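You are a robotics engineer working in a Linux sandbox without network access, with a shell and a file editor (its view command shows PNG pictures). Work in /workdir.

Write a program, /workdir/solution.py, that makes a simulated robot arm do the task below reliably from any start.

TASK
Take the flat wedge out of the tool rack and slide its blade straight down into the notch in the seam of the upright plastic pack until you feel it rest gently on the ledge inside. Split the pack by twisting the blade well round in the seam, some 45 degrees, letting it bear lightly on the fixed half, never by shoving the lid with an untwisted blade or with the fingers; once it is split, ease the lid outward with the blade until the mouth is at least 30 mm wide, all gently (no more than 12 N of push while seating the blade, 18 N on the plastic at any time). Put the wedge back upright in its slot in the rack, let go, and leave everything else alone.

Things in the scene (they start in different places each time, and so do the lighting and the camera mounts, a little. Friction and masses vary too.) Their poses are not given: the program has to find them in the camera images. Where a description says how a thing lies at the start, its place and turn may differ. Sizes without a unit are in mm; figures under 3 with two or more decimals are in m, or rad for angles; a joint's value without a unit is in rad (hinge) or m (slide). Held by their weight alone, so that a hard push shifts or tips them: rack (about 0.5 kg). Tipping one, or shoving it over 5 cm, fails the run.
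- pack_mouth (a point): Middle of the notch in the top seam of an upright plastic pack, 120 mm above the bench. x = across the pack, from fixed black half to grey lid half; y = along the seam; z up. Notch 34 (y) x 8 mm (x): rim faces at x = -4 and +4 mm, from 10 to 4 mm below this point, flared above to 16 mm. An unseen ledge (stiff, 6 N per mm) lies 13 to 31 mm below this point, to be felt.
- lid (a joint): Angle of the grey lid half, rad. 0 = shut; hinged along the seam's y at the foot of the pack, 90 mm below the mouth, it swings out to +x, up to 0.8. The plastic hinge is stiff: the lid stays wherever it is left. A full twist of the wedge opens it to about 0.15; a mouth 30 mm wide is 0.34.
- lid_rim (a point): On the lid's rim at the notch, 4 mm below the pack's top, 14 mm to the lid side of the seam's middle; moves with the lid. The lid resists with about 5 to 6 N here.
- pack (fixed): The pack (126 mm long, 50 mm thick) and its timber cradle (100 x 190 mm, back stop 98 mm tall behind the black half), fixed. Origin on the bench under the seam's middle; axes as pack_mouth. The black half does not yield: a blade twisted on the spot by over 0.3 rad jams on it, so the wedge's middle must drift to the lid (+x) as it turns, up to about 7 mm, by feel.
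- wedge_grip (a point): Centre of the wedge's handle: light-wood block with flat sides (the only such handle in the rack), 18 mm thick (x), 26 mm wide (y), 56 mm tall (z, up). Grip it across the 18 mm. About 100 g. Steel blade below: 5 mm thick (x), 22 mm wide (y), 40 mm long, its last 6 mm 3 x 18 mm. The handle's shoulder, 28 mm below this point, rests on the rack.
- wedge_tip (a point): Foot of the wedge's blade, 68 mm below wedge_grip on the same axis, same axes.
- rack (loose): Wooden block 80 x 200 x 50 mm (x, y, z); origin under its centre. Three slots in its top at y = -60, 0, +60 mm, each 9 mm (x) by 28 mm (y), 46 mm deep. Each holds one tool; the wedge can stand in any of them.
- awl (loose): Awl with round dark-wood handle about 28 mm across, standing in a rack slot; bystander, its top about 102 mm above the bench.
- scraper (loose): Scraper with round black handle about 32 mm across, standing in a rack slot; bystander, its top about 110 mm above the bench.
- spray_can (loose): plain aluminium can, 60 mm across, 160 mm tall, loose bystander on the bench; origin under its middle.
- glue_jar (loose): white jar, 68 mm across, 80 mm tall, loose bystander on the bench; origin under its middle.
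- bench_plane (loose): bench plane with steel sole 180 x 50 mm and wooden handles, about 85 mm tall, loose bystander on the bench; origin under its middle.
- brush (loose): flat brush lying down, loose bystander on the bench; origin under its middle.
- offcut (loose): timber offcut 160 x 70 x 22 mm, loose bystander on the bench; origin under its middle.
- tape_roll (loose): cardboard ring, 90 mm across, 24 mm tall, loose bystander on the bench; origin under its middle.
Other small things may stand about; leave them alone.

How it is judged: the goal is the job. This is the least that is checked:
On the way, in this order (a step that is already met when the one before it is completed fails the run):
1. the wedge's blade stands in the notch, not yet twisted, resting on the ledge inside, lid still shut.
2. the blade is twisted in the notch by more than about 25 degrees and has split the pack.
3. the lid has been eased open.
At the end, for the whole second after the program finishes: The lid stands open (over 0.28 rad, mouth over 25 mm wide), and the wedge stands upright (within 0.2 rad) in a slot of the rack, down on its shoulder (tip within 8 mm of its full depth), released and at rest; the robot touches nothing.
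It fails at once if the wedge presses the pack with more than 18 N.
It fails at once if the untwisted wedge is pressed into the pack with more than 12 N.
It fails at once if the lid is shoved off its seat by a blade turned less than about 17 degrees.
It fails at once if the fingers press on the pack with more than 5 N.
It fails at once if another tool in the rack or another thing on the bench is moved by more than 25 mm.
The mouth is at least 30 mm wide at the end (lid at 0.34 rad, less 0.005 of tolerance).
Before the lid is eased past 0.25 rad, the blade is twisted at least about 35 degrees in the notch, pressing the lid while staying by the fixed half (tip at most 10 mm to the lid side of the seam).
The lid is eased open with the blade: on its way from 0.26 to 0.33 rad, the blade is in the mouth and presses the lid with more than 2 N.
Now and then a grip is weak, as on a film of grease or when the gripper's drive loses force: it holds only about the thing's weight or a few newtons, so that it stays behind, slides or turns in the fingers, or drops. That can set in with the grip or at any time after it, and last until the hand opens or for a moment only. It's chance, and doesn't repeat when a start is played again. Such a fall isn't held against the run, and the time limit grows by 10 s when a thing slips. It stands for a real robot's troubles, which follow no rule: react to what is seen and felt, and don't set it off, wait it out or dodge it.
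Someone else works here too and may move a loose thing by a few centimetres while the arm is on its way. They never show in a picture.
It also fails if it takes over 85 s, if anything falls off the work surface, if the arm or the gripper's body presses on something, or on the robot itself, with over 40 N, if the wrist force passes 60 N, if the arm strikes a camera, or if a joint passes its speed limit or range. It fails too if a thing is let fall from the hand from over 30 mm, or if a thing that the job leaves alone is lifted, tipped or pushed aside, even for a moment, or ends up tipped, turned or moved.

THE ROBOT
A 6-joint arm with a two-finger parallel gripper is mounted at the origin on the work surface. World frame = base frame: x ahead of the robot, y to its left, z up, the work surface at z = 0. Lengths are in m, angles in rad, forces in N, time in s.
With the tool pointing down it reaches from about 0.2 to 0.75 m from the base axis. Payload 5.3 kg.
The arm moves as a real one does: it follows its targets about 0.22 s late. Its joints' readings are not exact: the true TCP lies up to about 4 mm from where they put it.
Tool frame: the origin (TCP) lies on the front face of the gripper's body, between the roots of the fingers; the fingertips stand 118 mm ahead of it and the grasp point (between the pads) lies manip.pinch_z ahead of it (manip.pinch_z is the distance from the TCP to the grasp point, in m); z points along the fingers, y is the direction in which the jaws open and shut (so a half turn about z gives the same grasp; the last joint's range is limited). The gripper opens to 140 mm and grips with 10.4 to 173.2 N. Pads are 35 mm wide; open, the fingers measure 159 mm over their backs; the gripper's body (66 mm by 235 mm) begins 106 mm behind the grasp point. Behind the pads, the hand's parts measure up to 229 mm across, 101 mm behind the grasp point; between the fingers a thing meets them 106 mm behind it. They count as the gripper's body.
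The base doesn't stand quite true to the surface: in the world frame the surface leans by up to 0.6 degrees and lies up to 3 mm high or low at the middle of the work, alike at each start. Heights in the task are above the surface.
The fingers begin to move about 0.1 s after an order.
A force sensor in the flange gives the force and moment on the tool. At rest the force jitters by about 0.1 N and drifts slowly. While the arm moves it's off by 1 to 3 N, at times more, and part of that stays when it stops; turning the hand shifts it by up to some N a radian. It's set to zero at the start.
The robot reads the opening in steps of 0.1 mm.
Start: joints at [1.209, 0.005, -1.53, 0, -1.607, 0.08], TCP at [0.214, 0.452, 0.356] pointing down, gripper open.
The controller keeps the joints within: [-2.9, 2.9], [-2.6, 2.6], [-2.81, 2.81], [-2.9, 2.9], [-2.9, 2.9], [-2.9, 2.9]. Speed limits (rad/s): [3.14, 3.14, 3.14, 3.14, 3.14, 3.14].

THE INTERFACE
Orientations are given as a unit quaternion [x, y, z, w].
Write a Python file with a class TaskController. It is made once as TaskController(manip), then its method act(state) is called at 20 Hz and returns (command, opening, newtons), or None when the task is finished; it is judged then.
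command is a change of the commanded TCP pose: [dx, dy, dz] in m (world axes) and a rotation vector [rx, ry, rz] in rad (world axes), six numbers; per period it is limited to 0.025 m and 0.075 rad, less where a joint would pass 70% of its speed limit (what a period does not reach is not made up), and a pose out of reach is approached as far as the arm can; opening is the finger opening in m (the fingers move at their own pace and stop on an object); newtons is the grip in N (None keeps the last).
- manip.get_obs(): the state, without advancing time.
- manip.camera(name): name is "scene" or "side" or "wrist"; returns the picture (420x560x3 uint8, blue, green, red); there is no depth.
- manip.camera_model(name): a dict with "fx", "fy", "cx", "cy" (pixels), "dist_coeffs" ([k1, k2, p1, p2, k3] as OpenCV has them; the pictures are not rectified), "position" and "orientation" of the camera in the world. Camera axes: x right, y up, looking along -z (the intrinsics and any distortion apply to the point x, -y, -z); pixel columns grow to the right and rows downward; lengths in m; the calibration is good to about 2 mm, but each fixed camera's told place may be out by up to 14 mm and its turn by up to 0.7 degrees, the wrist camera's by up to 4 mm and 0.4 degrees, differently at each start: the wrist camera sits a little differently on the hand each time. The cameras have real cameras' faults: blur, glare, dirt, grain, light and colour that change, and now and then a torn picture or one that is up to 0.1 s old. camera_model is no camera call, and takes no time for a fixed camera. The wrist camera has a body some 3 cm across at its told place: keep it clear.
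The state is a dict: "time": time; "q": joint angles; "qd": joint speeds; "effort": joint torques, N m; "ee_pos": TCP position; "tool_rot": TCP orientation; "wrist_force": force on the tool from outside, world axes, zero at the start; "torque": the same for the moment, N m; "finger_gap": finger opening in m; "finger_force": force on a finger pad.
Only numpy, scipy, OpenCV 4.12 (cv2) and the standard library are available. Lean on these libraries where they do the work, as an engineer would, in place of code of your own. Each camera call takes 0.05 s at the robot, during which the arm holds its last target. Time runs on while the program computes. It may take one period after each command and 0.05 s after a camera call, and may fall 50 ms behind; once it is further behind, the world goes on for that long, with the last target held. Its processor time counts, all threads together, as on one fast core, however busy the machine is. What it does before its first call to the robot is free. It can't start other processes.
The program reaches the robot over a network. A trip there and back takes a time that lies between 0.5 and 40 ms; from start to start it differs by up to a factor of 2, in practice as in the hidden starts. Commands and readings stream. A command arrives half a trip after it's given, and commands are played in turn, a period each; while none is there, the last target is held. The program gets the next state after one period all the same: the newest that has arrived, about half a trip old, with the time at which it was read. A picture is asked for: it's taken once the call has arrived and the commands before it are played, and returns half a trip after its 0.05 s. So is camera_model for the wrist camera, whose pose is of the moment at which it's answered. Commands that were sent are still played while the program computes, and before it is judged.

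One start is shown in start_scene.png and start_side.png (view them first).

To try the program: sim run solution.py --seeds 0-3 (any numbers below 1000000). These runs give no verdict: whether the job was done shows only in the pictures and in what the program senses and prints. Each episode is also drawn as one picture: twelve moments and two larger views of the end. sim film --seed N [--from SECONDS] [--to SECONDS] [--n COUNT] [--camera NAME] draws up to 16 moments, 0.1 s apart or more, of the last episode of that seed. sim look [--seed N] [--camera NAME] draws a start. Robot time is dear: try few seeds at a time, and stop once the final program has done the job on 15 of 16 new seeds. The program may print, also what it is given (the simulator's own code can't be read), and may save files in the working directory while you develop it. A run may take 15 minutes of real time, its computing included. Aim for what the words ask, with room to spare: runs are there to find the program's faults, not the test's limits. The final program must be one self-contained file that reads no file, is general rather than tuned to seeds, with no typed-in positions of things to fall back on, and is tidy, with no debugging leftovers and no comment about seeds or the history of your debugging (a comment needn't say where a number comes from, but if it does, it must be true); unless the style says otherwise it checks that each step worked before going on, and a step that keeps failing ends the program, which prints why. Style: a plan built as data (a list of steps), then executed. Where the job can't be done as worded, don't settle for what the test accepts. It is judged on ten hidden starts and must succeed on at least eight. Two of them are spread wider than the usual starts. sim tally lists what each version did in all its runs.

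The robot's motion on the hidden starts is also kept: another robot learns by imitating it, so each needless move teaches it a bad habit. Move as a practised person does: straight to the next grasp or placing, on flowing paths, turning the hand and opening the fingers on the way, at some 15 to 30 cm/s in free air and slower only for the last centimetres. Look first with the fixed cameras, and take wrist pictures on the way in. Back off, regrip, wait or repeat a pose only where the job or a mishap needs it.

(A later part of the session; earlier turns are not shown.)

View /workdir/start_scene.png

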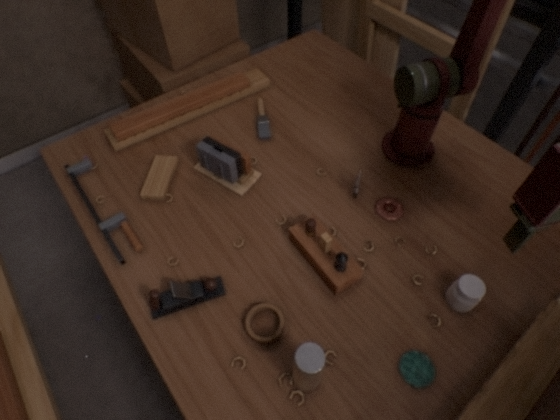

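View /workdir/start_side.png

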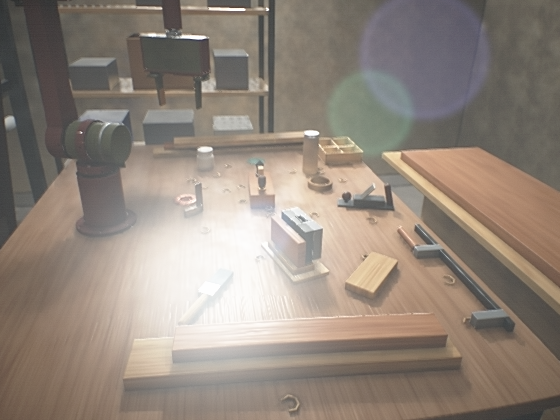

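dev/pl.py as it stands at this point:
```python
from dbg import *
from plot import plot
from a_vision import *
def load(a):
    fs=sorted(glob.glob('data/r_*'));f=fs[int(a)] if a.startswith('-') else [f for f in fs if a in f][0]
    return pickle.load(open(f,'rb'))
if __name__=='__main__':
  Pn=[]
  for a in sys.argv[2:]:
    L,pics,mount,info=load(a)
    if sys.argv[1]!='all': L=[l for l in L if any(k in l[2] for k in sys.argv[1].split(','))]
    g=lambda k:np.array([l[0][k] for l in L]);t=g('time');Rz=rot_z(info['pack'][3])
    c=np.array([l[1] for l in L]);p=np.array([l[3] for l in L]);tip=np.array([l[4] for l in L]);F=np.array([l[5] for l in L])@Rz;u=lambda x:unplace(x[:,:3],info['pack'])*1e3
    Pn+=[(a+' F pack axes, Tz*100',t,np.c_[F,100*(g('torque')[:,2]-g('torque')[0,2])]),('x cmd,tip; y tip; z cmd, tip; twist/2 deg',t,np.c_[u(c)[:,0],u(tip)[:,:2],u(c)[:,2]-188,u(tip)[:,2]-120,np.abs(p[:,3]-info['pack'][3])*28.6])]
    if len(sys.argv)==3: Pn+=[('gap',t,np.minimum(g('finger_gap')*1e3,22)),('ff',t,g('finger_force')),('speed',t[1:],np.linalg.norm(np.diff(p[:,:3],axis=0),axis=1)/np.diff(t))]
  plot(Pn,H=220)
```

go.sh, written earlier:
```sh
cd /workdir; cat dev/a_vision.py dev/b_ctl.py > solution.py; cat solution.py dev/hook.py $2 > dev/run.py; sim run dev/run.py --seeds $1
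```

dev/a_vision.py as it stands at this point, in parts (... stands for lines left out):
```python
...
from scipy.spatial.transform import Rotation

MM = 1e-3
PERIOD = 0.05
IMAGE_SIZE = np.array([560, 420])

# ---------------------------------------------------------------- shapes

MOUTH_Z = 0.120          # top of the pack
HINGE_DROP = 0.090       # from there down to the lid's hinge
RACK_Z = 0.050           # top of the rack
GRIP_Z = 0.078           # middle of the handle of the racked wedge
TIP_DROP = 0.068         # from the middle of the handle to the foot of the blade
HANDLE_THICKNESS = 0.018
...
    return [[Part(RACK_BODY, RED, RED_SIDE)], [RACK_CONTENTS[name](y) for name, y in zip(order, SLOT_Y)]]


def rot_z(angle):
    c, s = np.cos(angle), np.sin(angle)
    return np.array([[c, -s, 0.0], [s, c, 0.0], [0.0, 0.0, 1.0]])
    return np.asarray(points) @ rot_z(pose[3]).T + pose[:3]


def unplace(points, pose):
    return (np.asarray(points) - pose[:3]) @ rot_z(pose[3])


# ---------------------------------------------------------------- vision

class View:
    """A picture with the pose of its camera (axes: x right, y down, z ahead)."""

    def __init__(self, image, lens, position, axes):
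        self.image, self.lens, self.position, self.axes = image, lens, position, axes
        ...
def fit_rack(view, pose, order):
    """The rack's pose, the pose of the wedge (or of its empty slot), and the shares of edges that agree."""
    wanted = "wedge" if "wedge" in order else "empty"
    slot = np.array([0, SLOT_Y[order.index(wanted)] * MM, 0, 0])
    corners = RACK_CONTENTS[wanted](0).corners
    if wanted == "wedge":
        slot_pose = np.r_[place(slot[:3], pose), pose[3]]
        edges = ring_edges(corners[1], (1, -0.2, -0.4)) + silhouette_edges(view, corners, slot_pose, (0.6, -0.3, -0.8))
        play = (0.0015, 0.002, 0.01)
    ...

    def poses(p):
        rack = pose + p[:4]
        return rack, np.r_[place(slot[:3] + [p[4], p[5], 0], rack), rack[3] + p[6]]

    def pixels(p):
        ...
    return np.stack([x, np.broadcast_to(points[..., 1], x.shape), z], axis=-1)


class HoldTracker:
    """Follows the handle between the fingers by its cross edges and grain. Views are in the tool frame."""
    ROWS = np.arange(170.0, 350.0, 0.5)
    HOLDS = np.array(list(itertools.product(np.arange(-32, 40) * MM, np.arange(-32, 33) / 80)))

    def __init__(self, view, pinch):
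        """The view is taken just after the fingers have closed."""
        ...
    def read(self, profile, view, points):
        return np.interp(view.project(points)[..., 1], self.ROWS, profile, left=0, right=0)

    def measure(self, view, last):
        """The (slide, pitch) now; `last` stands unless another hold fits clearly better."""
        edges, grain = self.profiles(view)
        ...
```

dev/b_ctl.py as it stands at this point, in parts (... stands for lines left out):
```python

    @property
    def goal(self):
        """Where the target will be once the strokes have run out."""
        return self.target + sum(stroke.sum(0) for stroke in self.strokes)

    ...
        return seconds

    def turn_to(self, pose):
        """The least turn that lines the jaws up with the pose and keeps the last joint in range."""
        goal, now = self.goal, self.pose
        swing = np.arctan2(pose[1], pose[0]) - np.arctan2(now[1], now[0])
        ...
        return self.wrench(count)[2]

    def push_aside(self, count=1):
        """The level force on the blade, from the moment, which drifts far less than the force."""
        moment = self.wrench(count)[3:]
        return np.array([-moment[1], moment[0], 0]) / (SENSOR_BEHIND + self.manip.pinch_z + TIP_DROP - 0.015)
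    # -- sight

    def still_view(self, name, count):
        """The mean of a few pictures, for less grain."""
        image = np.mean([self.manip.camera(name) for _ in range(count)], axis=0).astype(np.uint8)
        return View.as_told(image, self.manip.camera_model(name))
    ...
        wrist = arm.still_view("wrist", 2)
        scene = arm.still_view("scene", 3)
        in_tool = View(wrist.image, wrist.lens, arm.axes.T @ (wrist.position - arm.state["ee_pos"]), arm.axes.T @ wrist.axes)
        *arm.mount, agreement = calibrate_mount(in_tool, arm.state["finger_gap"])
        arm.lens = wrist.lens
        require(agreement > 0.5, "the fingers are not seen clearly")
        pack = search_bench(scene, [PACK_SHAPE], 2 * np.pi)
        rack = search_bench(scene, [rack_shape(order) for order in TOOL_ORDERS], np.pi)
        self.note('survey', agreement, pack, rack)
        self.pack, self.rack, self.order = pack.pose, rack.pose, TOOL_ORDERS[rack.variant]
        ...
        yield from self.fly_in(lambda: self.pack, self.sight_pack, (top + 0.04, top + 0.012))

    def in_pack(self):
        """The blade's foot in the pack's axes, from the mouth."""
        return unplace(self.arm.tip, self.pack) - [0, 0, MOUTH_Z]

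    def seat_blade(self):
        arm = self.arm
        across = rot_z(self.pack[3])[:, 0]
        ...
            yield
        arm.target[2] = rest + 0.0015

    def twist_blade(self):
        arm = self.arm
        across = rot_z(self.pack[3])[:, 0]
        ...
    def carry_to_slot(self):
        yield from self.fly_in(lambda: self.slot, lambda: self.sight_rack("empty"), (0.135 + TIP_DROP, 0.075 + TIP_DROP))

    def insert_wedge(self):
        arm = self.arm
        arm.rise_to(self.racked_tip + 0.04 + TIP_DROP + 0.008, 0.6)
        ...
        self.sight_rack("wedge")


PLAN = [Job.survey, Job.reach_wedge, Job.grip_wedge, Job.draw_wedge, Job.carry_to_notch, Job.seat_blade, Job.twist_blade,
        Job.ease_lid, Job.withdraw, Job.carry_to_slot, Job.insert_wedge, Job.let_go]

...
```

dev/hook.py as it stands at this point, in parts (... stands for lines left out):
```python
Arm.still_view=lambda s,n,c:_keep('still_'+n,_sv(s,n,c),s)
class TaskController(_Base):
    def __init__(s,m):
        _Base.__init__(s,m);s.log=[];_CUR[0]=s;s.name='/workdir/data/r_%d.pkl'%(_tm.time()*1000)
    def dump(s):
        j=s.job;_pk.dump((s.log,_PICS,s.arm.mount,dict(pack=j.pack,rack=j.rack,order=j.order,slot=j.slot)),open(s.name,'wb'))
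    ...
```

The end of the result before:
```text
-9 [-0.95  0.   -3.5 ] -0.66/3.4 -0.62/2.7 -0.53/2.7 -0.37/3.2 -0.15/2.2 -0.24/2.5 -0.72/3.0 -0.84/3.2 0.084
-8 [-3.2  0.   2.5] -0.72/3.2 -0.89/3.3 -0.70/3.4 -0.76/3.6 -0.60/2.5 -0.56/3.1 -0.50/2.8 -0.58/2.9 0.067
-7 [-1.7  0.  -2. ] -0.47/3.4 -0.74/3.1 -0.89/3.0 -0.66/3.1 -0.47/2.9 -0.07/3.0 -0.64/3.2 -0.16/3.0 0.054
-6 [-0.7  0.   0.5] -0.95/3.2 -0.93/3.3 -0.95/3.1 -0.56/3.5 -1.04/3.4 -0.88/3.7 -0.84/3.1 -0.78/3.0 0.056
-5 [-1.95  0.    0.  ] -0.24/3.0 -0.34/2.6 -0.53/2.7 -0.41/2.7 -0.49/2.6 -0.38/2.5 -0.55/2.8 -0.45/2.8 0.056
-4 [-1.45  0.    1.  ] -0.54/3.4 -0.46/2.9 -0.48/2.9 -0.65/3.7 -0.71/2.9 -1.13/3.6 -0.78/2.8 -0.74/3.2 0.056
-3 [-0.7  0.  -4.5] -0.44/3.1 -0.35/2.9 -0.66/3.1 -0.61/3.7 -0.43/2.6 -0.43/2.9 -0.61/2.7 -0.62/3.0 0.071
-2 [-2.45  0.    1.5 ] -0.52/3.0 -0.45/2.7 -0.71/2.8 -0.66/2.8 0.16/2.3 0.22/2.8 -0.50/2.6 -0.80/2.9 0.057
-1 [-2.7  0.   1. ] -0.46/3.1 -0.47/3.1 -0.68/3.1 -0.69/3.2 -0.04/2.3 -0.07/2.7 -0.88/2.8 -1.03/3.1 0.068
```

```bash
cd /workdir; python3 - <<'E'
s=open('dev/a_vision.py').read()
a=s.index("def held(");b=s.index("class HoldTracker")
s=s[:a]+'''def held(points, hold):
    """Tool-frame points of a wedge with a hold of (shift across, slide along, pitch) between the pads."""
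    shift, slide, pitch = hold
    x, z = points[..., 0], points[..., 2] + slide - PAD_CENTRE
    c, s = np.cos(pitch), np.sin(pitch)
    x, z = c * x + s * z + shift, c * z - s * x + PAD_CENTRE
    return np.stack([x, np.broadcast_to(points[..., 1], x.shape), z], axis=-1)


# The camera cannot tell a shift from a slide well, so only one of them is sought at a time.
PITCHES = np.arange(-32, 33) / 80
SLIPS = np.array(list(itertools.product([0], np.arange(-32, 40) * MM, PITCHES)))
LEANS = np.array(list(itertools.product(np.arange(-18, 18.1, 0.5) * MM, [0], PITCHES)))


'''+s[b:]
s=s.replace("    HOLDS = np.array(list(itertools.product(np.arange(-32, 40) * MM, np.arange(-32, 33) / 80)))\n","")
a=s.index("    def measure(self")
s=s[:a]+'''    def measure(self, view, last, changes):
        """The hold now: the last one, unless one of the changes to it fits clearly better."""
        edges, grain = self.profiles(view)
        holds = (last + changes).T[..., None]
        grain = self.read(grain, view, held(self.top, holds))
        grain -= grain.mean(1, keepdims=True)
        scores = (self.read(edges, view, held(self.corners, holds)) @ [1.5, 0.7, 1.0]
                  - 2 * self.read(edges, view, held(self.front, holds)).mean(1)
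                  + 1.5 * grain @ self.grain / (np.linalg.norm(grain, axis=1) * np.linalg.norm(self.grain) + 0.5))
        unchanged = scores[(np.abs(changes) < [0.0011, 0.0026, 0.03]).all(1)].max()
        return last + changes[np.argmax(scores)] if scores.max() > unchanged + 0.3 else last
'''
open('dev/a_vision.py','w').write(s)
E
cat > dev/b_ctl.py <<'E'


# ---------------------------------------------------------------- the arm

CRUISE, TURN_RATE = 0.28, 1.1    # in free air
RAMP = 0.7                       # time spent speeding up and slowing down in a long stroke
BLADE_LEVER = 0.31               # from the force sensor down to where the blade is touched
GRIP_FORCE = 70.0
OPENING = 0.05
NO_SLIP = np.zeros(3)


def wrap(angle):
    return (angle + np.pi) % (2 * np.pi) - np.pi


def wait(seconds):
    for _ in range(round(seconds / PERIOD)):
        yield


def hand_bodies(gap):
    """Convex pieces of the hand, in the tool frame, as far as they block the wrist camera."""
    g = gap / 2 / MM
    bodies = [block(-40, 18, -70, 70, 0, 29), block(-40, 33, -70, 70, -20, 0)]
    for side in (-1, 1):
        bodies += [block(-18, 18, side * g, side * (g + 10), 20, 118),
                   block(-18, 18, side * g, side * (g + 15), 20, 70)]
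    return bodies


HELD_WEDGE = [block(-13, 13, -9, 9, 78, 135), block(-11, 11, -2.5, 2.5, 135, 175)]


class Arm:
    """Moves the hand by smooth strokes that may overlap, and reads its senses.

    The target is the pose of the middle of the wedge's handle (the grasp point of the empty
    hand), followed by the hold that the hand makes up for so as to keep the wedge upright.
    """

    def __init__(self, manip, state):
        self.manip = manip
        self.states = deque([state], maxlen=8)
        self.hold = NO_SLIP
        self.sent = np.array(state["ee_pos"]), Rotation.from_quat(state["tool_rot"])
        self.target = np.r_[self.pose, self.hold]
        self.strokes = []
        self.opening = state["finger_gap"]
        self.zero = np.zeros(6)
        self.lens = self.mount = None

    # -- where it is

    @property
    def state(self):
        return self.states[-1]

    @property
    def axes(self):
        return Rotation.from_quat(self.state["tool_rot"]).as_matrix()

    def in_hand(self, drop, hold):
        """The point of the wedge's axis so far below the middle of its handle, in the tool frame."""
        return held(np.array([0, 0, self.manip.pinch_z + drop]), hold)

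    @property
    def pose(self):
        axes = self.axes
        return np.r_[self.state["ee_pos"] + axes @ self.in_hand(0, self.hold), np.arctan2(axes[1, 1], axes[0, 1])]

    @property
    def tip(self):
        return self.state["ee_pos"] + self.axes @ self.in_hand(TIP_DROP, self.hold)

    @property
    def goal(self):
        """Where the target will be once the strokes have run out."""
        return self.target + sum(stroke.sum(0) for stroke in self.strokes)

    # -- motion

    def stroke(self, seconds, move=(0, 0, 0), turn=0.0, hold=NO_SLIP):
        count = max(1, round(seconds / PERIOD))
        phase = (np.arange(count) + 0.5) / count
        ramp = np.clip(np.minimum(phase, 1 - phase) * max(2, seconds / RAMP), 0, 1)
        speed = np.sin(np.pi / 2 * ramp) ** 2
        self.strokes.append(np.outer(speed / speed.sum(), np.r_[move, turn, hold]))

    def head_for(self, pose):
        """Start a level stroke to the pose; returns its duration."""
        move, turn = pose[:2] - self.goal[:2], self.turn_to(pose)
        cruise = max(np.linalg.norm(move) / CRUISE, abs(turn) / TURN_RATE)
        seconds = cruise + min(RAMP, 0.3 + cruise)
        self.stroke(seconds, (*move, 0), turn)
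        return seconds

    def turn_to(self, pose):
        """The least turn that lines the jaws up with the pose and keeps the last joint in range."""
        yaw, now = self.goal[3], self.pose
        swing = np.arctan2(pose[1], pose[0]) - np.arctan2(now[1], now[0])
        last_joint = self.state["q"][5] + swing - wrap(yaw - now[3])
        turns = wrap(pose[3] - yaw) + np.pi * np.arange(-2, 3)
        return min(turns[np.abs(last_joint - turns) < 2.8], key=abs)

    def to_height(self, height, seconds):
        self.stroke(seconds, (0, 0, height - self.goal[2]))

    def take_hold(self, hold, seconds=0.6):
        """Accept a new hold, and move the hand so that the wedge comes upright at the target."""
        self.hold = hold
        self.stroke(seconds, hold=hold - self.goal[4:])

    def run_out(self):
        while self.strokes:
            yield

    def halt(self):
        """Drop the strokes and take back the part of the descent or rise that the arm still lags."""
        self.strokes = []
        self.target[2] = (self.state["ee_pos"] + self.axes @ self.in_hand(0, self.target[4:]))[2]

    def command(self):
        self.target = self.target + sum(stroke[0] for stroke in self.strokes)
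        self.strokes = [stroke[1:] for stroke in self.strokes if len(stroke) > 1]
        rotation = Rotation.from_euler("yxz", [-self.target[6], np.pi, self.target[3] + np.pi / 2])
        move = self.target[:3] - rotation.apply(self.in_hand(0, self.target[4:])) - self.sent[0]
        turn = (rotation * self.sent[1].inv()).as_rotvec()
        change = np.r_[move, turn] / max(1, np.linalg.norm(move) / 0.022, np.linalg.norm(turn) / 0.07)
        self.sent = self.sent[0] + change[:3], Rotation.from_rotvec(change[3:]) * self.sent[1]
        return change, self.opening, GRIP_FORCE

    # -- feel

    def wrench(self, count):
        recent = list(self.states)[-count:]
        return np.mean([np.r_[s["wrist_force"], s["torque"]] for s in recent], axis=0) - self.zero

    def tare(self):
        self.zero = self.zero + self.wrench(6)

    def push_up(self, count=2):
        return self.wrench(count)[2]

    def push_aside(self, count=1):
        """The level force on the blade, from the moment, which drifts far less than the force."""
        wrench = self.wrench(count)
        moment = wrench[3:] - np.cross(self.tip - self.state["ee_pos"] + 0.15 * self.axes[:, 2], [0, 0, wrench[2]])
        return np.array([-moment[1], moment[0], 0]) / BLADE_LEVER

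    def grips_firmly(self):
        return abs(self.state["finger_gap"] - HANDLE_THICKNESS) < 0.0012 and self.state["finger_force"] > GRIP_FORCE / 2

    # -- sight

    def still_view(self, name, count):
        """The mean of a few pictures, for less grain."""
        image = np.mean([self.manip.camera(name) for _ in range(count)], axis=0).astype(np.uint8)
        return View.as_told(image, self.manip.camera_model(name))

    def wrist_view(self):
        """A wrist picture, placed where the hand was when it was taken."""
        image = self.manip.camera("wrist")
        self.states.append(self.manip.get_obs())
        ages = np.array([self.state["time"] - s["time"] for s in self.states])
        weights = [np.interp(PICTURE_AGE, ages[::-1], unit[::-1]) for unit in np.eye(len(ages))]
        position = np.average([s["ee_pos"] for s in self.states], axis=0, weights=weights)
        axes = Rotation.from_quat([s["tool_rot"] for s in self.states]).mean(weights).as_matrix()
        view = View(image, self.lens, position + axes @ self.mount[0], axes @ self.mount[1])
        bodies = hand_bodies(self.state["finger_gap"])
        if self.opening < HANDLE_THICKNESS:
            bodies += [held(body, self.hold) for body in HELD_WEDGE]
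        for body in bodies:
            view.hide(body @ axes.T + position)
        return view

    def from_tool(self, view):
        """The same wrist picture, placed in the tool frame."""
        return View(view.image, self.lens, *self.mount)


# ---------------------------------------------------------------- the job

CARRY_Z = 0.175 + TIP_DROP           # height of the handle when the blade clears all things on the bench
OVER_MOUTH = MOUTH_Z + TIP_DROP      # height of the handle when the blade's foot is at the mouth
BLADE_LENGTH = 0.040
RIM = 0.004                          # from the seam to either rim face
LEDGE_END = 0.0125                   # the twisted blade is off the ledge this far to the lid's side
LID_ARM = 0.088                      # travel of the lid's rim per radian, with the give of blade and fingers
TWIST, TWIST_RATE = 0.84, 0.2
NET_PUSH = -2.5                      # of the lid (about -5.5 N) and the fixed half (about 3 N) together
LID_SPLIT, LID_LEAST, LID_GOAL = 0.07, 0.37, 0.43


def half_width(twist):
    """Half of the room that the twisted blade takes up across the seam."""
    return 0.011 * np.sin(twist) + 0.0025 * np.cos(twist)


class StepFailed(Exception):
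    """A step's check did not hold."""


class Slipped(StepFailed):
    """The wedge has moved between the fingers."""


class Lost(StepFailed):
    """The fingers have closed on nothing."""


def require(condition, reason, failure=StepFailed):
    if not condition:
        raise failure(reason)


class Job:
    """What is known of the scene, and the actions that the plan is made of."""

    def __init__(self, arm):
        self.arm = arm
        self.pack = self.rack = self.slot = None   # poses; the slot is the wedge's
        self.order = None                          # the tools in the rack, from -y to +y
        self.levels = [0.0]                        # each wrist sighting's height of the bench
        self.tracker = None                        # set while the wedge is held
        self.grip_doubted = False
        self.racked_height = None                  # of the handle, as gripped in the rack
        self.ledge = None                          # height of the blade's foot on the ledge
        self.lid = 0.0
        self.slot_nudges = itertools.cycle(np.array([0, 3, -3]) * MM)

    # -- looking and feeling

    @property
    def across(self):
        return rot_z(self.pack[3])[:, 0]

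    @property
    def blade(self):
        """The blade's foot in the pack's axes, from the mouth."""
        return unplace(self.arm.tip, self.pack) - [0, 0, MOUTH_Z]

    def twist_of(self, yaw):
        return wrap(2 * (yaw - self.pack[3])) / 2

    def watch(self):
        """The check that runs in every period."""
        if self.tracker and self.arm.state["finger_gap"] < HANDLE_THICKNESS / 2:
            self.tracker = None
            raise Lost("the wedge has left the fingers")

    def slipped(self, view, changes=SLIPS):
        """The wedge's new hold if the picture shows that it has slipped, else None."""
        hold = self.tracker.measure(self.arm.from_tool(view), self.arm.hold, changes)
        if np.array_equal(hold, self.arm.hold):
            return None
        self.grip_doubted = True
        return hold

    def look(self):
        """A wrist picture in free air; makes up for any slip of the wedge that it shows."""
        view = self.arm.wrist_view()
        if self.tracker and (hold := self.slipped(view)) is not None:
            self.arm.take_hold(hold)
        return view

    def levelled(self, pose):
        """The pose at the bench's height as all sightings together give it."""
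        return np.r_[pose[:2], np.median(self.levels), pose[3]]

    def sight_rack(self, view):
        """The pose of the wedge, or of its empty slot while the wedge is held; None if not seen."""
        def shown(order):
            return tuple("empty" if name == "wedge" and self.tracker else name for name in order)

        def starts():
            chart = Chart(view, self.rack[:2], (0.22, 0.22), 0.004)
            turns = np.linspace(-0.32, 0.32, 9)
            yield self.order, match_near(chart, rack_shape(shown(self.order)), self.rack, 0.065, turns)[1]
            yield self.order, self.rack
            if self.tracker:
                slot_only = [[RACK_CONTENTS["empty"](SLOT_Y[self.order.index("wedge")])]]
                slot = chart.match(slot_only, self.rack, 0.065)[1]
                yield from ((self.order, pivoted(slot, slot_offset(self.order), turn)) for turn in turns[::2])
            else:
                matches = [(*match_near(chart, rack_shape(order), self.rack, 0.09, turns), order) for order in TOOL_ORDERS]
                _, pose, order = max(matches, key=lambda match: match[0])
                yield order, pose

        for order, start in starts():
            rack, slot, outline, own = fit_rack(view, start, shown(order))
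            if outline > 0.6 and own > 0.4 and outline + own > 1.3:
                self.levels.append(rack[2])
                self.order, self.rack, self.slot = order, self.levelled(rack), self.levelled(slot)
                return self.slot
        return None

    def sight_pack(self, view):
        """The pose of the pack, or None. Once split it is known, and no longer looks like its model."""
        if self.ledge is None:
            chart = Chart(view, self.pack[:2], (0.2, 0.2), 0.004)
            pack, agreement = fit_pack(view, match_near(chart, PACK_SHAPE, self.pack, 0.05, (-0.1, 0, 0.1))[1])
            if agreement < 0.6:
                return None
            self.levels.append(pack[2])
            self.pack = self.levelled(pack)
        return self.pack

    def sight_lid(self):
        for _ in range(3):
            angle, agreement = fit_lid(self.arm.wrist_view(), self.pack)
            if agreement > 0.45:
                self.lid = angle
                return
        raise StepFailed("the lid is not seen")

    def find(self, sight, name):
        for _ in range(4):
            pose = sight(self.look())
            if pose is not None:
                return pose
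            yield from wait(0.15)
        raise StepFailed(f"{name} is not seen from the wrist")

    def fly_in(self, pose, sight, name, high, low):
        """Fly to a thing and come down over it, steering by pictures at the heights `high` and `low`."""
        arm = self.arm
        seconds = arm.head_for(pose)
        yield from wait(seconds - 1.4)
        seconds = min(seconds, 1.4)
        arm.to_height(high, seconds + 0.3)
        yield from wait(seconds - 0.1)
        for look in range(4):
            pose = yield from self.find(sight, name)
            miss = np.linalg.norm(pose[:2] - arm.goal[:2])
            seconds = arm.head_for(pose)
            if look > 0 and miss < 0.009:
                yield from wait(0.3 if miss > 0.003 else 0)
                return
            if miss > 0.02:
                yield from wait(seconds / 2)
                seconds /= 2
            arm.to_height(low + pose[2], seconds + 0.5)
            yield from wait(seconds + 0.45)
        raise StepFailed(f"{name} does not stay in one place")

    # -- taking the wedge

    def calibrate(self):
        arm = self.arm
        told = arm.still_view("wrist", 2)
        arm.lens, arm.mount = told.lens, (arm.axes.T @ (told.position - arm.state["ee_pos"]), arm.axes.T @ told.axes)
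        *arm.mount, agreement = calibrate_mount(arm.from_tool(told), arm.state["finger_gap"])
        require(agreement > 0.5, "the fingers are not seen clearly")
        yield

    def survey(self):
        view = self.arm.still_view("scene", 3)
        pack = search_bench(view, [PACK_SHAPE], 2 * np.pi)
        require(pack.score > 0.1, "the pack is not seen on the bench")
        rack = search_bench(view, [rack_shape(order) for order in TOOL_ORDERS], np.pi)
        require(rack.score > 0.15, "the rack is not seen on the bench")
        self.pack, self.rack, self.order = pack.pose, rack.pose, TOOL_ORDERS[rack.variant]
        self.slot = np.r_[place(slot_offset(self.order), self.rack), self.rack[3]]
        yield

    def reach_wedge(self):
        arm = self.arm
        arm.opening = OPENING
        yield from self.fly_in(self.slot, self.sight_rack, "the wedge", 0.18, 0.14)
        arm.tare()
        arm.to_height(self.slot[2] + GRIP_Z, 1.0)
        for _ in itertools.chain(arm.run_out(), wait(0.15)):
            require(arm.push_up() < 8, "the fingers met something on the way down")
            yield

    def close_fingers(self):
        arm = self.arm
        arm.opening = 0.0
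        yield from wait(0.3)
        for _ in wait(0.5):
            if arm.grips_firmly():
                return
            yield
        raise Slipped("the fingers have no firm grip on the handle")

    def grip_wedge(self):
        arm = self.arm
        yield from self.close_fingers()
        self.tracker = HoldTracker(arm.from_tool(arm.wrist_view()), arm.manip.pinch_z)
        self.grip_doubted = False

    def grip_in_rack(self):
        yield from self.grip_wedge()
        self.racked_height = self.arm.pose[2]

    def draw_wedge(self):
        arm = self.arm
        arm.to_height(CARRY_Z, 1.4)
        yield from wait(0.6)
        hold = self.slipped(arm.wrist_view())
        if hold is not None:
            arm.hold = hold
        require(hold is None and arm.grips_firmly(), "the wedge lags behind the fingers", Slipped)
        yield from wait(0.3)

    # -- opening the pack

    def carry_to_notch(self):
        yield from self.fly_in(self.pack, self.sight_pack, "the pack", OVER_MOUTH + 0.04, OVER_MOUTH + 0.014)

    def seat_blade(self):
        """Lower the blade, giving way sideways, until it rests on the ledge."""
        arm = self.arm
        yield from wait(0.5 if np.any(np.abs(arm.target[4:] - arm.hold) > 1e-4) else 0)
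        arm.tare()
        first_touch = -0.004 if self.ledge is None else self.ledge - self.pack[2] - MOUTH_Z + 0.012
        arm.to_height(self.pack[2] + OVER_MOUTH + first_touch, 0.9)
        yield from wait(0.5)
        for _ in wait(14):
            aside = arm.push_aside() @ self.across
            if self.blade[2] > 0.002 and arm.push_up() < 4:
                arm.tare()
            elif arm.push_up() > 2.0:
                arm.halt()
                arm.target[2] += 0.0008
                yield from wait(0.25)
                push, aside = arm.push_up(3), arm.push_aside(3) @ self.across
                if abs(aside) > max(1.8, 0.55 * push):
                    arm.stroke(0.3, np.sign(aside) * 0.001 * self.across)
                    yield from wait(0.7)
                elif push > 1.5:
                    break
            elif abs(aside) > 1.0:
                arm.target[:3] += 0.0008 * aside * self.across * PERIOD
            if self.blade[2] < -0.037:
                arm.halt()
                break
            arm.target[2] -= 0.0045 * PERIOD
            yield
        hold = self.slipped(arm.wrist_view())
        if hold is not None:
            arm.hold = hold
        require(self.blade[2] < -0.007, "the blade stopped short of the notch")
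        require(hold is not None or arm.push_up(3) > 1.2, "no ledge was felt")
        self.ledge = arm.tip[2]
        require(arm.grips_firmly() and not self.grip_doubted, "the grip is not to be trusted", Slipped)

    def lift_off_ledge(self):
        """Take the weight off the ledge. This also brings the joints round against their friction."""
        arm = self.arm
        rest = arm.pose[2]
        for _ in wait(3):
            if arm.tip[2] > self.ledge + 0.0003 and arm.push_up() < 3:
                arm.target[2] = rest + 0.0015
                return
            arm.target[2] += 0.003 * PERIOD
            yield
        raise StepFailed("the blade does not come off the ledge")

    def twist_blade(self):
        """Turn the blade, and let it drift to the lid just so fast that it bears lightly on the fixed half.

        Both motions only ever go forward, as a reversal would be lost in the joints' friction.
        """
        arm = self.arm
        straight, sense = arm.target[3], np.sign(arm.state["q"][5])
        twist = 0.0
        for _ in wait(12):
            spread = 2 * (half_width(twist) - RIM) - LID_ARM * self.lid
            excess = arm.push_aside() @ self.across - NET_PUSH * np.clip(spread / 0.0025, 0, 1)
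            drift = (half_width(twist + TWIST_RATE * PERIOD) - max(half_width(twist), RIM - 0.0001)) / PERIOD
            drift = max(drift, 0) * np.clip(1 + excess / 3, 0, 1) + 0.0003 * max(excess, 0)
            rise = 1.2 * (self.ledge + 0.0015 - arm.tip[2]) + 0.001 * max(arm.push_up() - 2.5, 0)
            twist += TWIST_RATE * np.clip(1 - excess / 5, 0, 1) * PERIOD
            arm.target[:3] += (drift * self.across + [0, 0, rise]) * PERIOD
            arm.target[3] = straight + sense * (twist - 0.005 * max(excess, 0))
            require(arm.grips_firmly() and self.blade[0] < half_width(twist) + 0.0005,
                    "the blade does not follow the twist", Slipped)
            if twist >= TWIST:
                break
            yield
        require(twist >= TWIST, "the twist is stuck")
        self.sight_lid()
        require(self.lid > LID_SPLIT, "the twist has not split the pack", Slipped)

    def push_lid(self, to, speed=0.014):
        """Move the blade outward until it is `to` from the seam, minding what it feels."""
        arm = self.arm
        start, slack = self.blade[0], 0
        for period, _ in enumerate(wait(5)):
            if self.blade[0] > to - 0.2 * speed:
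                return
            push = arm.push_aside()
            require(np.linalg.norm(push) < 11 and arm.push_up() < 8, "the lid resists too much")
            edgewise = abs(push @ rot_z(arm.pose[3])[:, 1])
            due = self.blade[0] > start + 0.002 and (
                self.blade[0] + half_width(abs(self.twist_of(arm.pose[3]))) > RIM + LID_ARM * self.lid + 0.003)
            slack = slack + 1 if due and edgewise < 1.2 else 0
            require(slack < 4 and arm.grips_firmly(), "the blade gives way instead of the lid", Slipped)
            arm.target[:3] += min(1, (period + 1) / 5) * speed * self.across * PERIOD
            yield
        raise StepFailed("the blade does not get on")

    def ease_lid(self):
        """Push the lid out. Its rim sinks as it swings, so the blade dips once it is off the ledge."""
        arm = self.arm
        dip = min(0, -0.026 - self.blade[2])
        if self.blade[2] > -0.019:
            # The blade's step is about level with the lid's flare: slacken the twist to slip past it.
            yield from self.push_lid(LEDGE_END + 0.001)
            arm.stroke(0.4, turn=-0.3 * np.sign(self.twist_of(arm.goal[3])))
            yield from wait(0.3)
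            self.sight_lid()
            arm.stroke(0.7, (0, 0, dip))
            for _ in wait(0.5):
                require(arm.push_up() < 6, "the blade cannot dip")
                yield
        else:
            arm.stroke(1.7, (0, 0, dip))
            arm.strokes[-1] = np.vstack([np.zeros((12, 7)), arm.strokes[-1]])
        reach = RIM + LID_ARM * np.sin(LID_GOAL) - half_width(abs(self.twist_of(arm.goal[3])))
        for extra in (0, 0.005):
            yield from self.push_lid(reach + extra)
            yield from wait(0.25)
            self.sight_lid()
            if self.lid > LID_LEAST:
                return
        raise Slipped("the lid has not followed the blade")

    def withdraw(self):
        """Come away from the lid and out of the mouth."""
        arm = self.arm
        arm.strokes = []
        if self.blade[0] > LEDGE_END:
            arm.stroke(0.5, -0.009 * self.across)
        else:
            arm.stroke(0.3, turn=-0.15 * self.twist_of(arm.goal[3]))
        yield from wait(0.2)
        arm.to_height(CARRY_Z - 0.015, 1.0)
        for _ in wait(1.5):
            if self.blade[2] > 0.002:
                return
            yield
        raise StepFailed("the blade does not come out")

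    # -- putting the wedge back

    def carry_to_slot(self):
        yield from self.fly_in(self.slot, self.sight_rack, "the slot", 0.135 + TIP_DROP, RACK_Z + 0.027 + TIP_DROP)
        self.arm.stroke(0.3, rot_z(self.slot[3])[:, 1] * next(self.slot_nudges))

    def insert_wedge(self):
        """Lower the wedge until its shoulder is felt on the rack."""
        arm = self.arm
        yield from wait(0.5 if np.any(np.abs(arm.target[4:] - arm.hold) > 1e-4) else 0)
        arm.tare()
        over_slot = self.racked_height + BLADE_LENGTH
        if arm.goal[2] > over_slot + 0.008:
            arm.to_height(over_slot + 0.008, 0.6)
            yield from wait(0.35)
        while (depth := over_slot - arm.pose[2]) < BLADE_LENGTH + 0.006 and arm.push_up() < 4:
            arm.target[2] -= np.interp(depth, (0.003, 0.008, 0.018, 0.031), (0.02, 0.05, 0.05, 0.008)) * PERIOD
            yield
        arm.halt()
        fingers_touch = TIP_DROP - 0.012 + arm.hold[1]
        require(depth > min(BLADE_LENGTH, fingers_touch) - 0.012, "the blade does not go into the slot")

    def open_fingers(self):
        self.tracker = None
        self.arm.opening = OPENING
        yield from wait(0.25)

    def let_go(self):
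        arm = self.arm
        yield from self.open_fingers()
        arm.to_height(0.16, 0.9)
        arm.take_hold(NO_SLIP, 0.9)
        yield from arm.run_out()

    def confirm_racked(self):
        yield from self.find(self.sight_rack, "the racked wedge")

    # -- mending

    def back_up(self):
        self.arm.to_height(CARRY_Z, 1.0)
        yield from self.arm.run_out()

    def clear_slot(self):
        self.arm.to_height(self.racked_height + BLADE_LENGTH + 0.04, 0.8)
        yield from self.arm.run_out()

    def reset_in_rack(self):
        """Set a slipping wedge down in its slot and open the hand round it."""
        arm = self.arm
        arm.target[2] += arm.target[5] - arm.hold[1]
        arm.target[5] = arm.hold[1]
        arm.take_hold(arm.hold)
        yield from self.insert_wedge()
        yield from self.open_fingers()
        arm.take_hold(NO_SLIP)
        arm.to_height(self.racked_height, 0.6)
        yield from wait(0.75)

    def regrip_on_ledge(self):
        """Stand the wedge upright on the ledge, where it is safe to let go, and grip it afresh."""
        arm = self.arm
        arm.stroke(0.8, arm.tip + [0, 0, TIP_DROP + 0.0005] - arm.goal[:3], hold=arm.hold - arm.goal[4:])
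        yield from wait(1.0 if abs(arm.hold[2] - arm.target[6]) > 0.02 else 0)
        yield from self.open_fingers()
        arm.take_hold(NO_SLIP)
        yield from wait(0.8)
        yield from self.grip_wedge()
        arm.to_height(self.ledge + TIP_DROP + 0.008, 0.4)
        yield from wait(0.8)

    def rescue_from_pack(self):
        """Get a wedge that slips in the seam out again, and see how it now sits in the hand."""
        arm = self.arm
        changes = SLIPS
        if self.blade[0] < LEDGE_END:
            tracker, self.tracker, changes = self.tracker, None, LEANS
            arm.opening = HANDLE_THICKNESS + 0.01
            yield from wait(0.3)
            yield from self.close_fingers()
            self.tracker = tracker
        yield from self.withdraw()
        yield from wait(arm.head_for(self.pack) + 0.2)
        self.sight_lid()
        if (hold := self.slipped(arm.wrist_view(), changes)) is not None:
            arm.take_hold(hold)
        self.grip_doubted |= changes is SLIPS


# ---------------------------------------------------------------- the plan

Step = namedtuple("Step", "name action remedies")   # remedies: kind of failure -> Remedy
Remedy = namedtuple("Remedy", "actions resume")     # what to do first, and the step to go on from

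START_OVER = Remedy([Job.let_go], "reach for the wedge")
SEAT_AGAIN = Remedy([Job.rescue_from_pack], "carry it to the notch")
PLAN = [
    Step("calibrate the wrist camera", Job.calibrate, {StepFailed: Remedy([], "calibrate the wrist camera")}),
    Step("survey the bench", Job.survey, {StepFailed: Remedy([], "survey the bench")}),
    Step("reach for the wedge", Job.reach_wedge, {StepFailed: Remedy([Job.back_up], "reach for the wedge")}),
    Step("grip it", Job.grip_in_rack, {Slipped: START_OVER}),
    Step("draw it from the rack", Job.draw_wedge,
         {Slipped: Remedy([Job.reset_in_rack], "grip it"), Lost: START_OVER}),
    Step("carry it to the notch", Job.carry_to_notch,
         {StepFailed: Remedy([Job.back_up], "carry it to the notch"), Lost: START_OVER}),
    Step("seat the blade", Job.seat_blade,
         {Slipped: Remedy([Job.regrip_on_ledge], "seat the blade"),
          StepFailed: Remedy([Job.back_up], "carry it to the notch")}),
    Step("lift off the ledge", Job.lift_off_ledge, {StepFailed: SEAT_AGAIN}),
    Step("twist the blade", Job.twist_blade, {Slipped: SEAT_AGAIN, StepFailed: SEAT_AGAIN}),
    Step("ease the lid open", Job.ease_lid, {Slipped: SEAT_AGAIN, StepFailed: SEAT_AGAIN}),
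    Step("withdraw the blade", Job.withdraw, {StepFailed: Remedy([], "withdraw the blade")}),
    Step("carry it to its slot", Job.carry_to_slot, {StepFailed: Remedy([Job.back_up], "carry it to its slot")}),
    Step("lower it into the slot", Job.insert_wedge,
         {StepFailed: Remedy([Job.clear_slot], "carry it to its slot"), Lost: Remedy([], "let go")}),
    Step("let go", Job.let_go, {}),
    Step("see that it stands in the rack", Job.confirm_racked, {}),
]
TRIES = 4


def execute(plan, job):
    """Run the steps in turn, mending failures, until the plan is done or a step keeps failing."""
    names = [step.name for step in plan]
    failures = Counter()
    index, mending = 0, []
    while index < len(plan):
        step = plan[index]
        try:
            for action in (*mending, step.action):
                for _ in action(job):
                    yield
                    job.watch()
            index, mending = index + 1, []
        except StepFailed as failure:
            job.arm.halt()
            failures[step.name] += 1
            remedy = step.remedies.get(type(failure))
            if remedy is None or failures[step.name] >= TRIES:
                print(f"Stopped at '{step.name}': {failure}.")
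                yield
                return
            print(f"At '{step.name}': {failure}; going on from '{remedy.resume}'.")
            index, mending = names.index(remedy.resume), remedy.actions
    print(f"Done: the lid stands at {job.lid:.2f} rad and the wedge is back in the rack.")


class TaskController:
    def __init__(self, manip):
        cv2.setNumThreads(1)
        self.manip = manip
        self.job = self.running = None

    def act(self, state):
        if self.job is None:
            self.job = Job(Arm(self.manip, state))
            self.running = execute(PLAN, self.job)
        else:
            self.job.arm.states.append(state)
        try:
            next(self.running)
        except StopIteration:
            return None
        return self.job.arm.command()
E
python3 - <<'E'
s=open('dev/a_vision.py').read()
s=s.replace("PERIOD = 0.05\n","PERIOD = 0.05\nPICTURE_AGE = 0.07       # a picture's usual age when it arrives\n")
s=s.replace('''def unplace(points, pose):
    return (np.asarray(points) - pose[:3]) @ rot_z(pose[3])
''','''def unplace(points, pose):
    return (np.asarray(points) - pose[:3]) @ rot_z(pose[3])


def pivoted(pose, pivot, turn):
    """The pose after a turn about a point of the thing's own frame."""
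    yaw = pose[3] + turn
    return np.r_[place(pivot, pose) - rot_z(yaw) @ pivot, yaw]
''')
s=s.replace('''def rot_z(''','''def slot_offset(order, name="wedge"):
    return np.array([0, SLOT_Y[order.index(name)] * MM, 0])


def rot_z(''')
s=s.replace("    slot = np.array([0, SLOT_Y[order.index(wanted)] * MM, 0, 0])","    slot = slot_offset(order, wanted)").replace("place(slot[:3], pose)","place(slot, pose)").replace("slot[:3] + [p[4]","slot + [p[4]")
open('dev/a_vision.py','w').write(s)
E
cat > dev/hook.py <<'E'

# ======== dev hook
import pickle as _pk, time as _tm, traceback as _tb, builtins as _b
np.set_printoptions(suppress=True, precision=4, linewidth=200)
_Base=TaskController; _PICS=[]; _CUR=[None]; _STEP=['']
def _now(): return _CUR[0].job.arm.state['time']
def print(*a): _b.print('%.1f'%_now(),*[round(float(x),3) if isinstance(x,(float,np.floating)) else x for x in a])
def _wrap(f):
    def g(job):
        _STEP[0]=f.__name__; yield from f(job)
        if f.__name__ in('seat_blade','twist_blade','ease_lid'): print(f.__name__,job.blade*1e3,job.lid,job.arm.push_up(3))
        if f.__name__=='insert_wedge': print('in',(job.arm.pose[2]-job.racked_height)*1e3,job.arm.push_aside())
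    return g
PLAN=[s._replace(action=_wrap(s.action),remedies={k:r._replace(actions=[_wrap(a) for a in r.actions]) for k,r in s.remedies.items()}) for s in PLAN]
_FITS=[]
def _spy(name):
    f=globals()[name]
    def g(*a):
        r=f(*a);_FITS.append((_now(),name,r));return r
    globals()[name]=g
for _n in('fit_rack','fit_pack','fit_lid','search_bench','calibrate_mount'):_spy(_n)
_ms=HoldTracker.measure
def _m(s,v,last,ch):
    r=_ms(s,v,last,ch)
    if r is not last: print('HOLD',r)
    return r
HoldTracker.measure=_m
_wv=Arm.wrist_view; _sv=Arm.still_view
def _keep(name,v,arm): _PICS.append((_STEP[0],name,v.image,v.lens,v.position,v.axes,v.hidden,arm.state)); return v
Arm.wrist_view=lambda s:_keep('wrist',_wv(s),s)
Arm.still_view=lambda s,n,c:_keep('still_'+n,_sv(s,n,c),s)
def _mishap(tc,r): return r
class TaskController(_Base):
    def __init__(s,m):
        _Base.__init__(s,m);s.log=[];_CUR[0]=s;s.name='/workdir/data/r_%d.pkl'%(_tm.time()*1000);_PICS.clear();_FITS.clear()
    def dump(s):
        j=s.job;_pk.dump((s.log,_PICS,j.arm.mount,dict(pack=j.pack,rack=j.rack,order=j.order,slot=j.slot,fits=[(t,n,tuple(r)) for t,n,r in _FITS])),open(s.name,'wb'))
    def act(s,st):
        try: r=_Base.act(s,st)
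        except Exception: _tb.print_exc();r=None
        a=s.job.arm;s.log.append((st,a.target.copy(),_STEP[0],a.pose,a.tip,np.r_[a.push_aside()[:2],a.push_up(1)]))
        if r is None:
            s.dump();print(s.name[-10:],' '.join(n[4]+'/'.join('%.1f'%x for x in r if np.ndim(x)==0) for t,n,r in _FITS if n[:3]=='fit'))
            return r
        return _mishap(s,r)
E
bash dev/go.sh 7-10 | cut -c1-220; python3 dev/pl.py seat,lift,twist,ease,withd -4 -3 -2 -1
```

View /workdir/m.png

```text
seed 7: ran (50.17 s, 0.46 s of it while the program computed)
  peaks (forces smoothed over 0.04 s; joint_speed as a share of its limit): {'wrist_N': 11.0, 'joint_speed': 0.32}
  printed:
    12.3 seat_blade [  0.142   -0.0673 -12.3578] 0.0 3.89
    17.5 twist_blade [  6.5285   0.2047 -10.9586] 0.112 0.336
    18.9 At 'ease the lid open': the blade cannot dip; going on from 'carry it to the notch'.
    26.1 At 'seat the blade': the grip is not to be trusted; going on from 'seat the blade'.
    32.2 seat_blade [  0.5711   0.5194 -12.133 ] 0.216 6.705
    38.0 twist_blade [  6.808    0.8715 -10.6375] 0.228 -0.135
    41.3 ease_lid [ 34.0215   0.6041 -28.6118] 0.432 -1.492
    47.6 in 0.505 [-1.7552 -0.4186  0.    ]
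    48.8 Done: the lid stands at 0.43 rad and the wedge is back in the rack.
    48.8 817404.pkl r0.9/0.8 r1.0/0.8 p1.0 p1.0 l0.1/0.9 l0.2/0.6 l0.2/1.0 l0.2/0.8 l0.2/0.5 l0.4/0.9 r0.9/0.6 r1.0/0.8 r1.0/0.7
seed 8: ran (33.3 s, 0.38 s of it while the program computed)
  peaks (forces smoothed over 0.04 s; joint_speed as a share of its limit): {'wrist_N': 11.51, 'joint_speed': 0.3}
  printed:
    15.5 seat_blade [  0.2997  -0.042  -20.0004] 0.0 4.748
    20.8 twist_blade [  6.34    -0.0595 -18.601 ] 0.125 1.387
    24.2 ease_lid [ 34.0943  -0.1892 -29.4757] 0.444 -1.913
    30.8 in -0.045 [-1.6924  0.986   0.    ]
    32.0 Done: the lid stands at 0.44 rad and the wedge is back in the rack.
    32.0 817391.pkl r0.9/0.6 r1.0/0.4 p1.0 p0.9 l0.1/0.8 l0.2/0.8 l0.4/0.8 r1.0/0.6 r1.0/0.8 r1.0/0.6
seed 9: ran (30.54 s, 0.4 s of it while the program computed)
  peaks (forces smoothed over 0.04 s; joint_speed as a share of its limit): {'wrist_N': 11.03, 'joint_speed': 0.31}
  printed:
    13.1 seat_blade [  0.0546  -0.0767 -16.1636] 0.0 4.608
    18.5 twist_blade [  7.5903   0.2414 -14.8993] 0.124 -1.213
    21.8 ease_lid [ 33.8297   0.4615 -29.8267] 0.425 -2.39
    28.0 in -0.047 [-1.8513 -0.2531  0.    ]
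    29.2 Done: the lid stands at 0.42 rad and the wedge is back in the rack.
    29.2 817397.pkl r0.9/0.9 r0.9/0.9 p0.9 p1.0 l0.1/1.0 l0.2/1.0 l0.4/1.0 r1.0/0.8 r1.0/0.8 r1.0/0.9
seed 10: ran (31.08 s, 0.39 s of it while the program computed)
  peaks (forces smoothed over 0.04 s; joint_speed as a share of its limit): {'wrist_N': 10.16, 'joint_speed': 0.4}
  printed:
    14.0 seat_blade [  0.212    0.2012 -15.1333] 0.0 4.165
    19.1 twist_blade [  6.4995   0.3552 -13.6701] 0.116 0.359
    22.4 ease_lid [ 33.1692   0.8718 -29.9237] 0.428 -1.682
    28.6 in -0.048 [-1.5127  0.7869  0.    ]
    29.8 Done: the lid stands at 0.43 rad and the wedge is back in the rack.
    29.8 817400.pkl r1.0/0.9 r0.9/0.9 p1.0 p1.0 l0.1/0.9 l0.2/1.0 l0.4/0.9 r1.0/0.5 r0.9/0.8 r1.0/0.9
seed 7 drawn, picture: /workdir/pics/film_46_7.png
seed 8 drawn, picture: /workdir/pics/film_46_8.png
seed 9 drawn, picture: /workdir/pics/film_46_9.png
seed 10 drawn, picture: /workdir/pics/film_46_10.png
4 run
```

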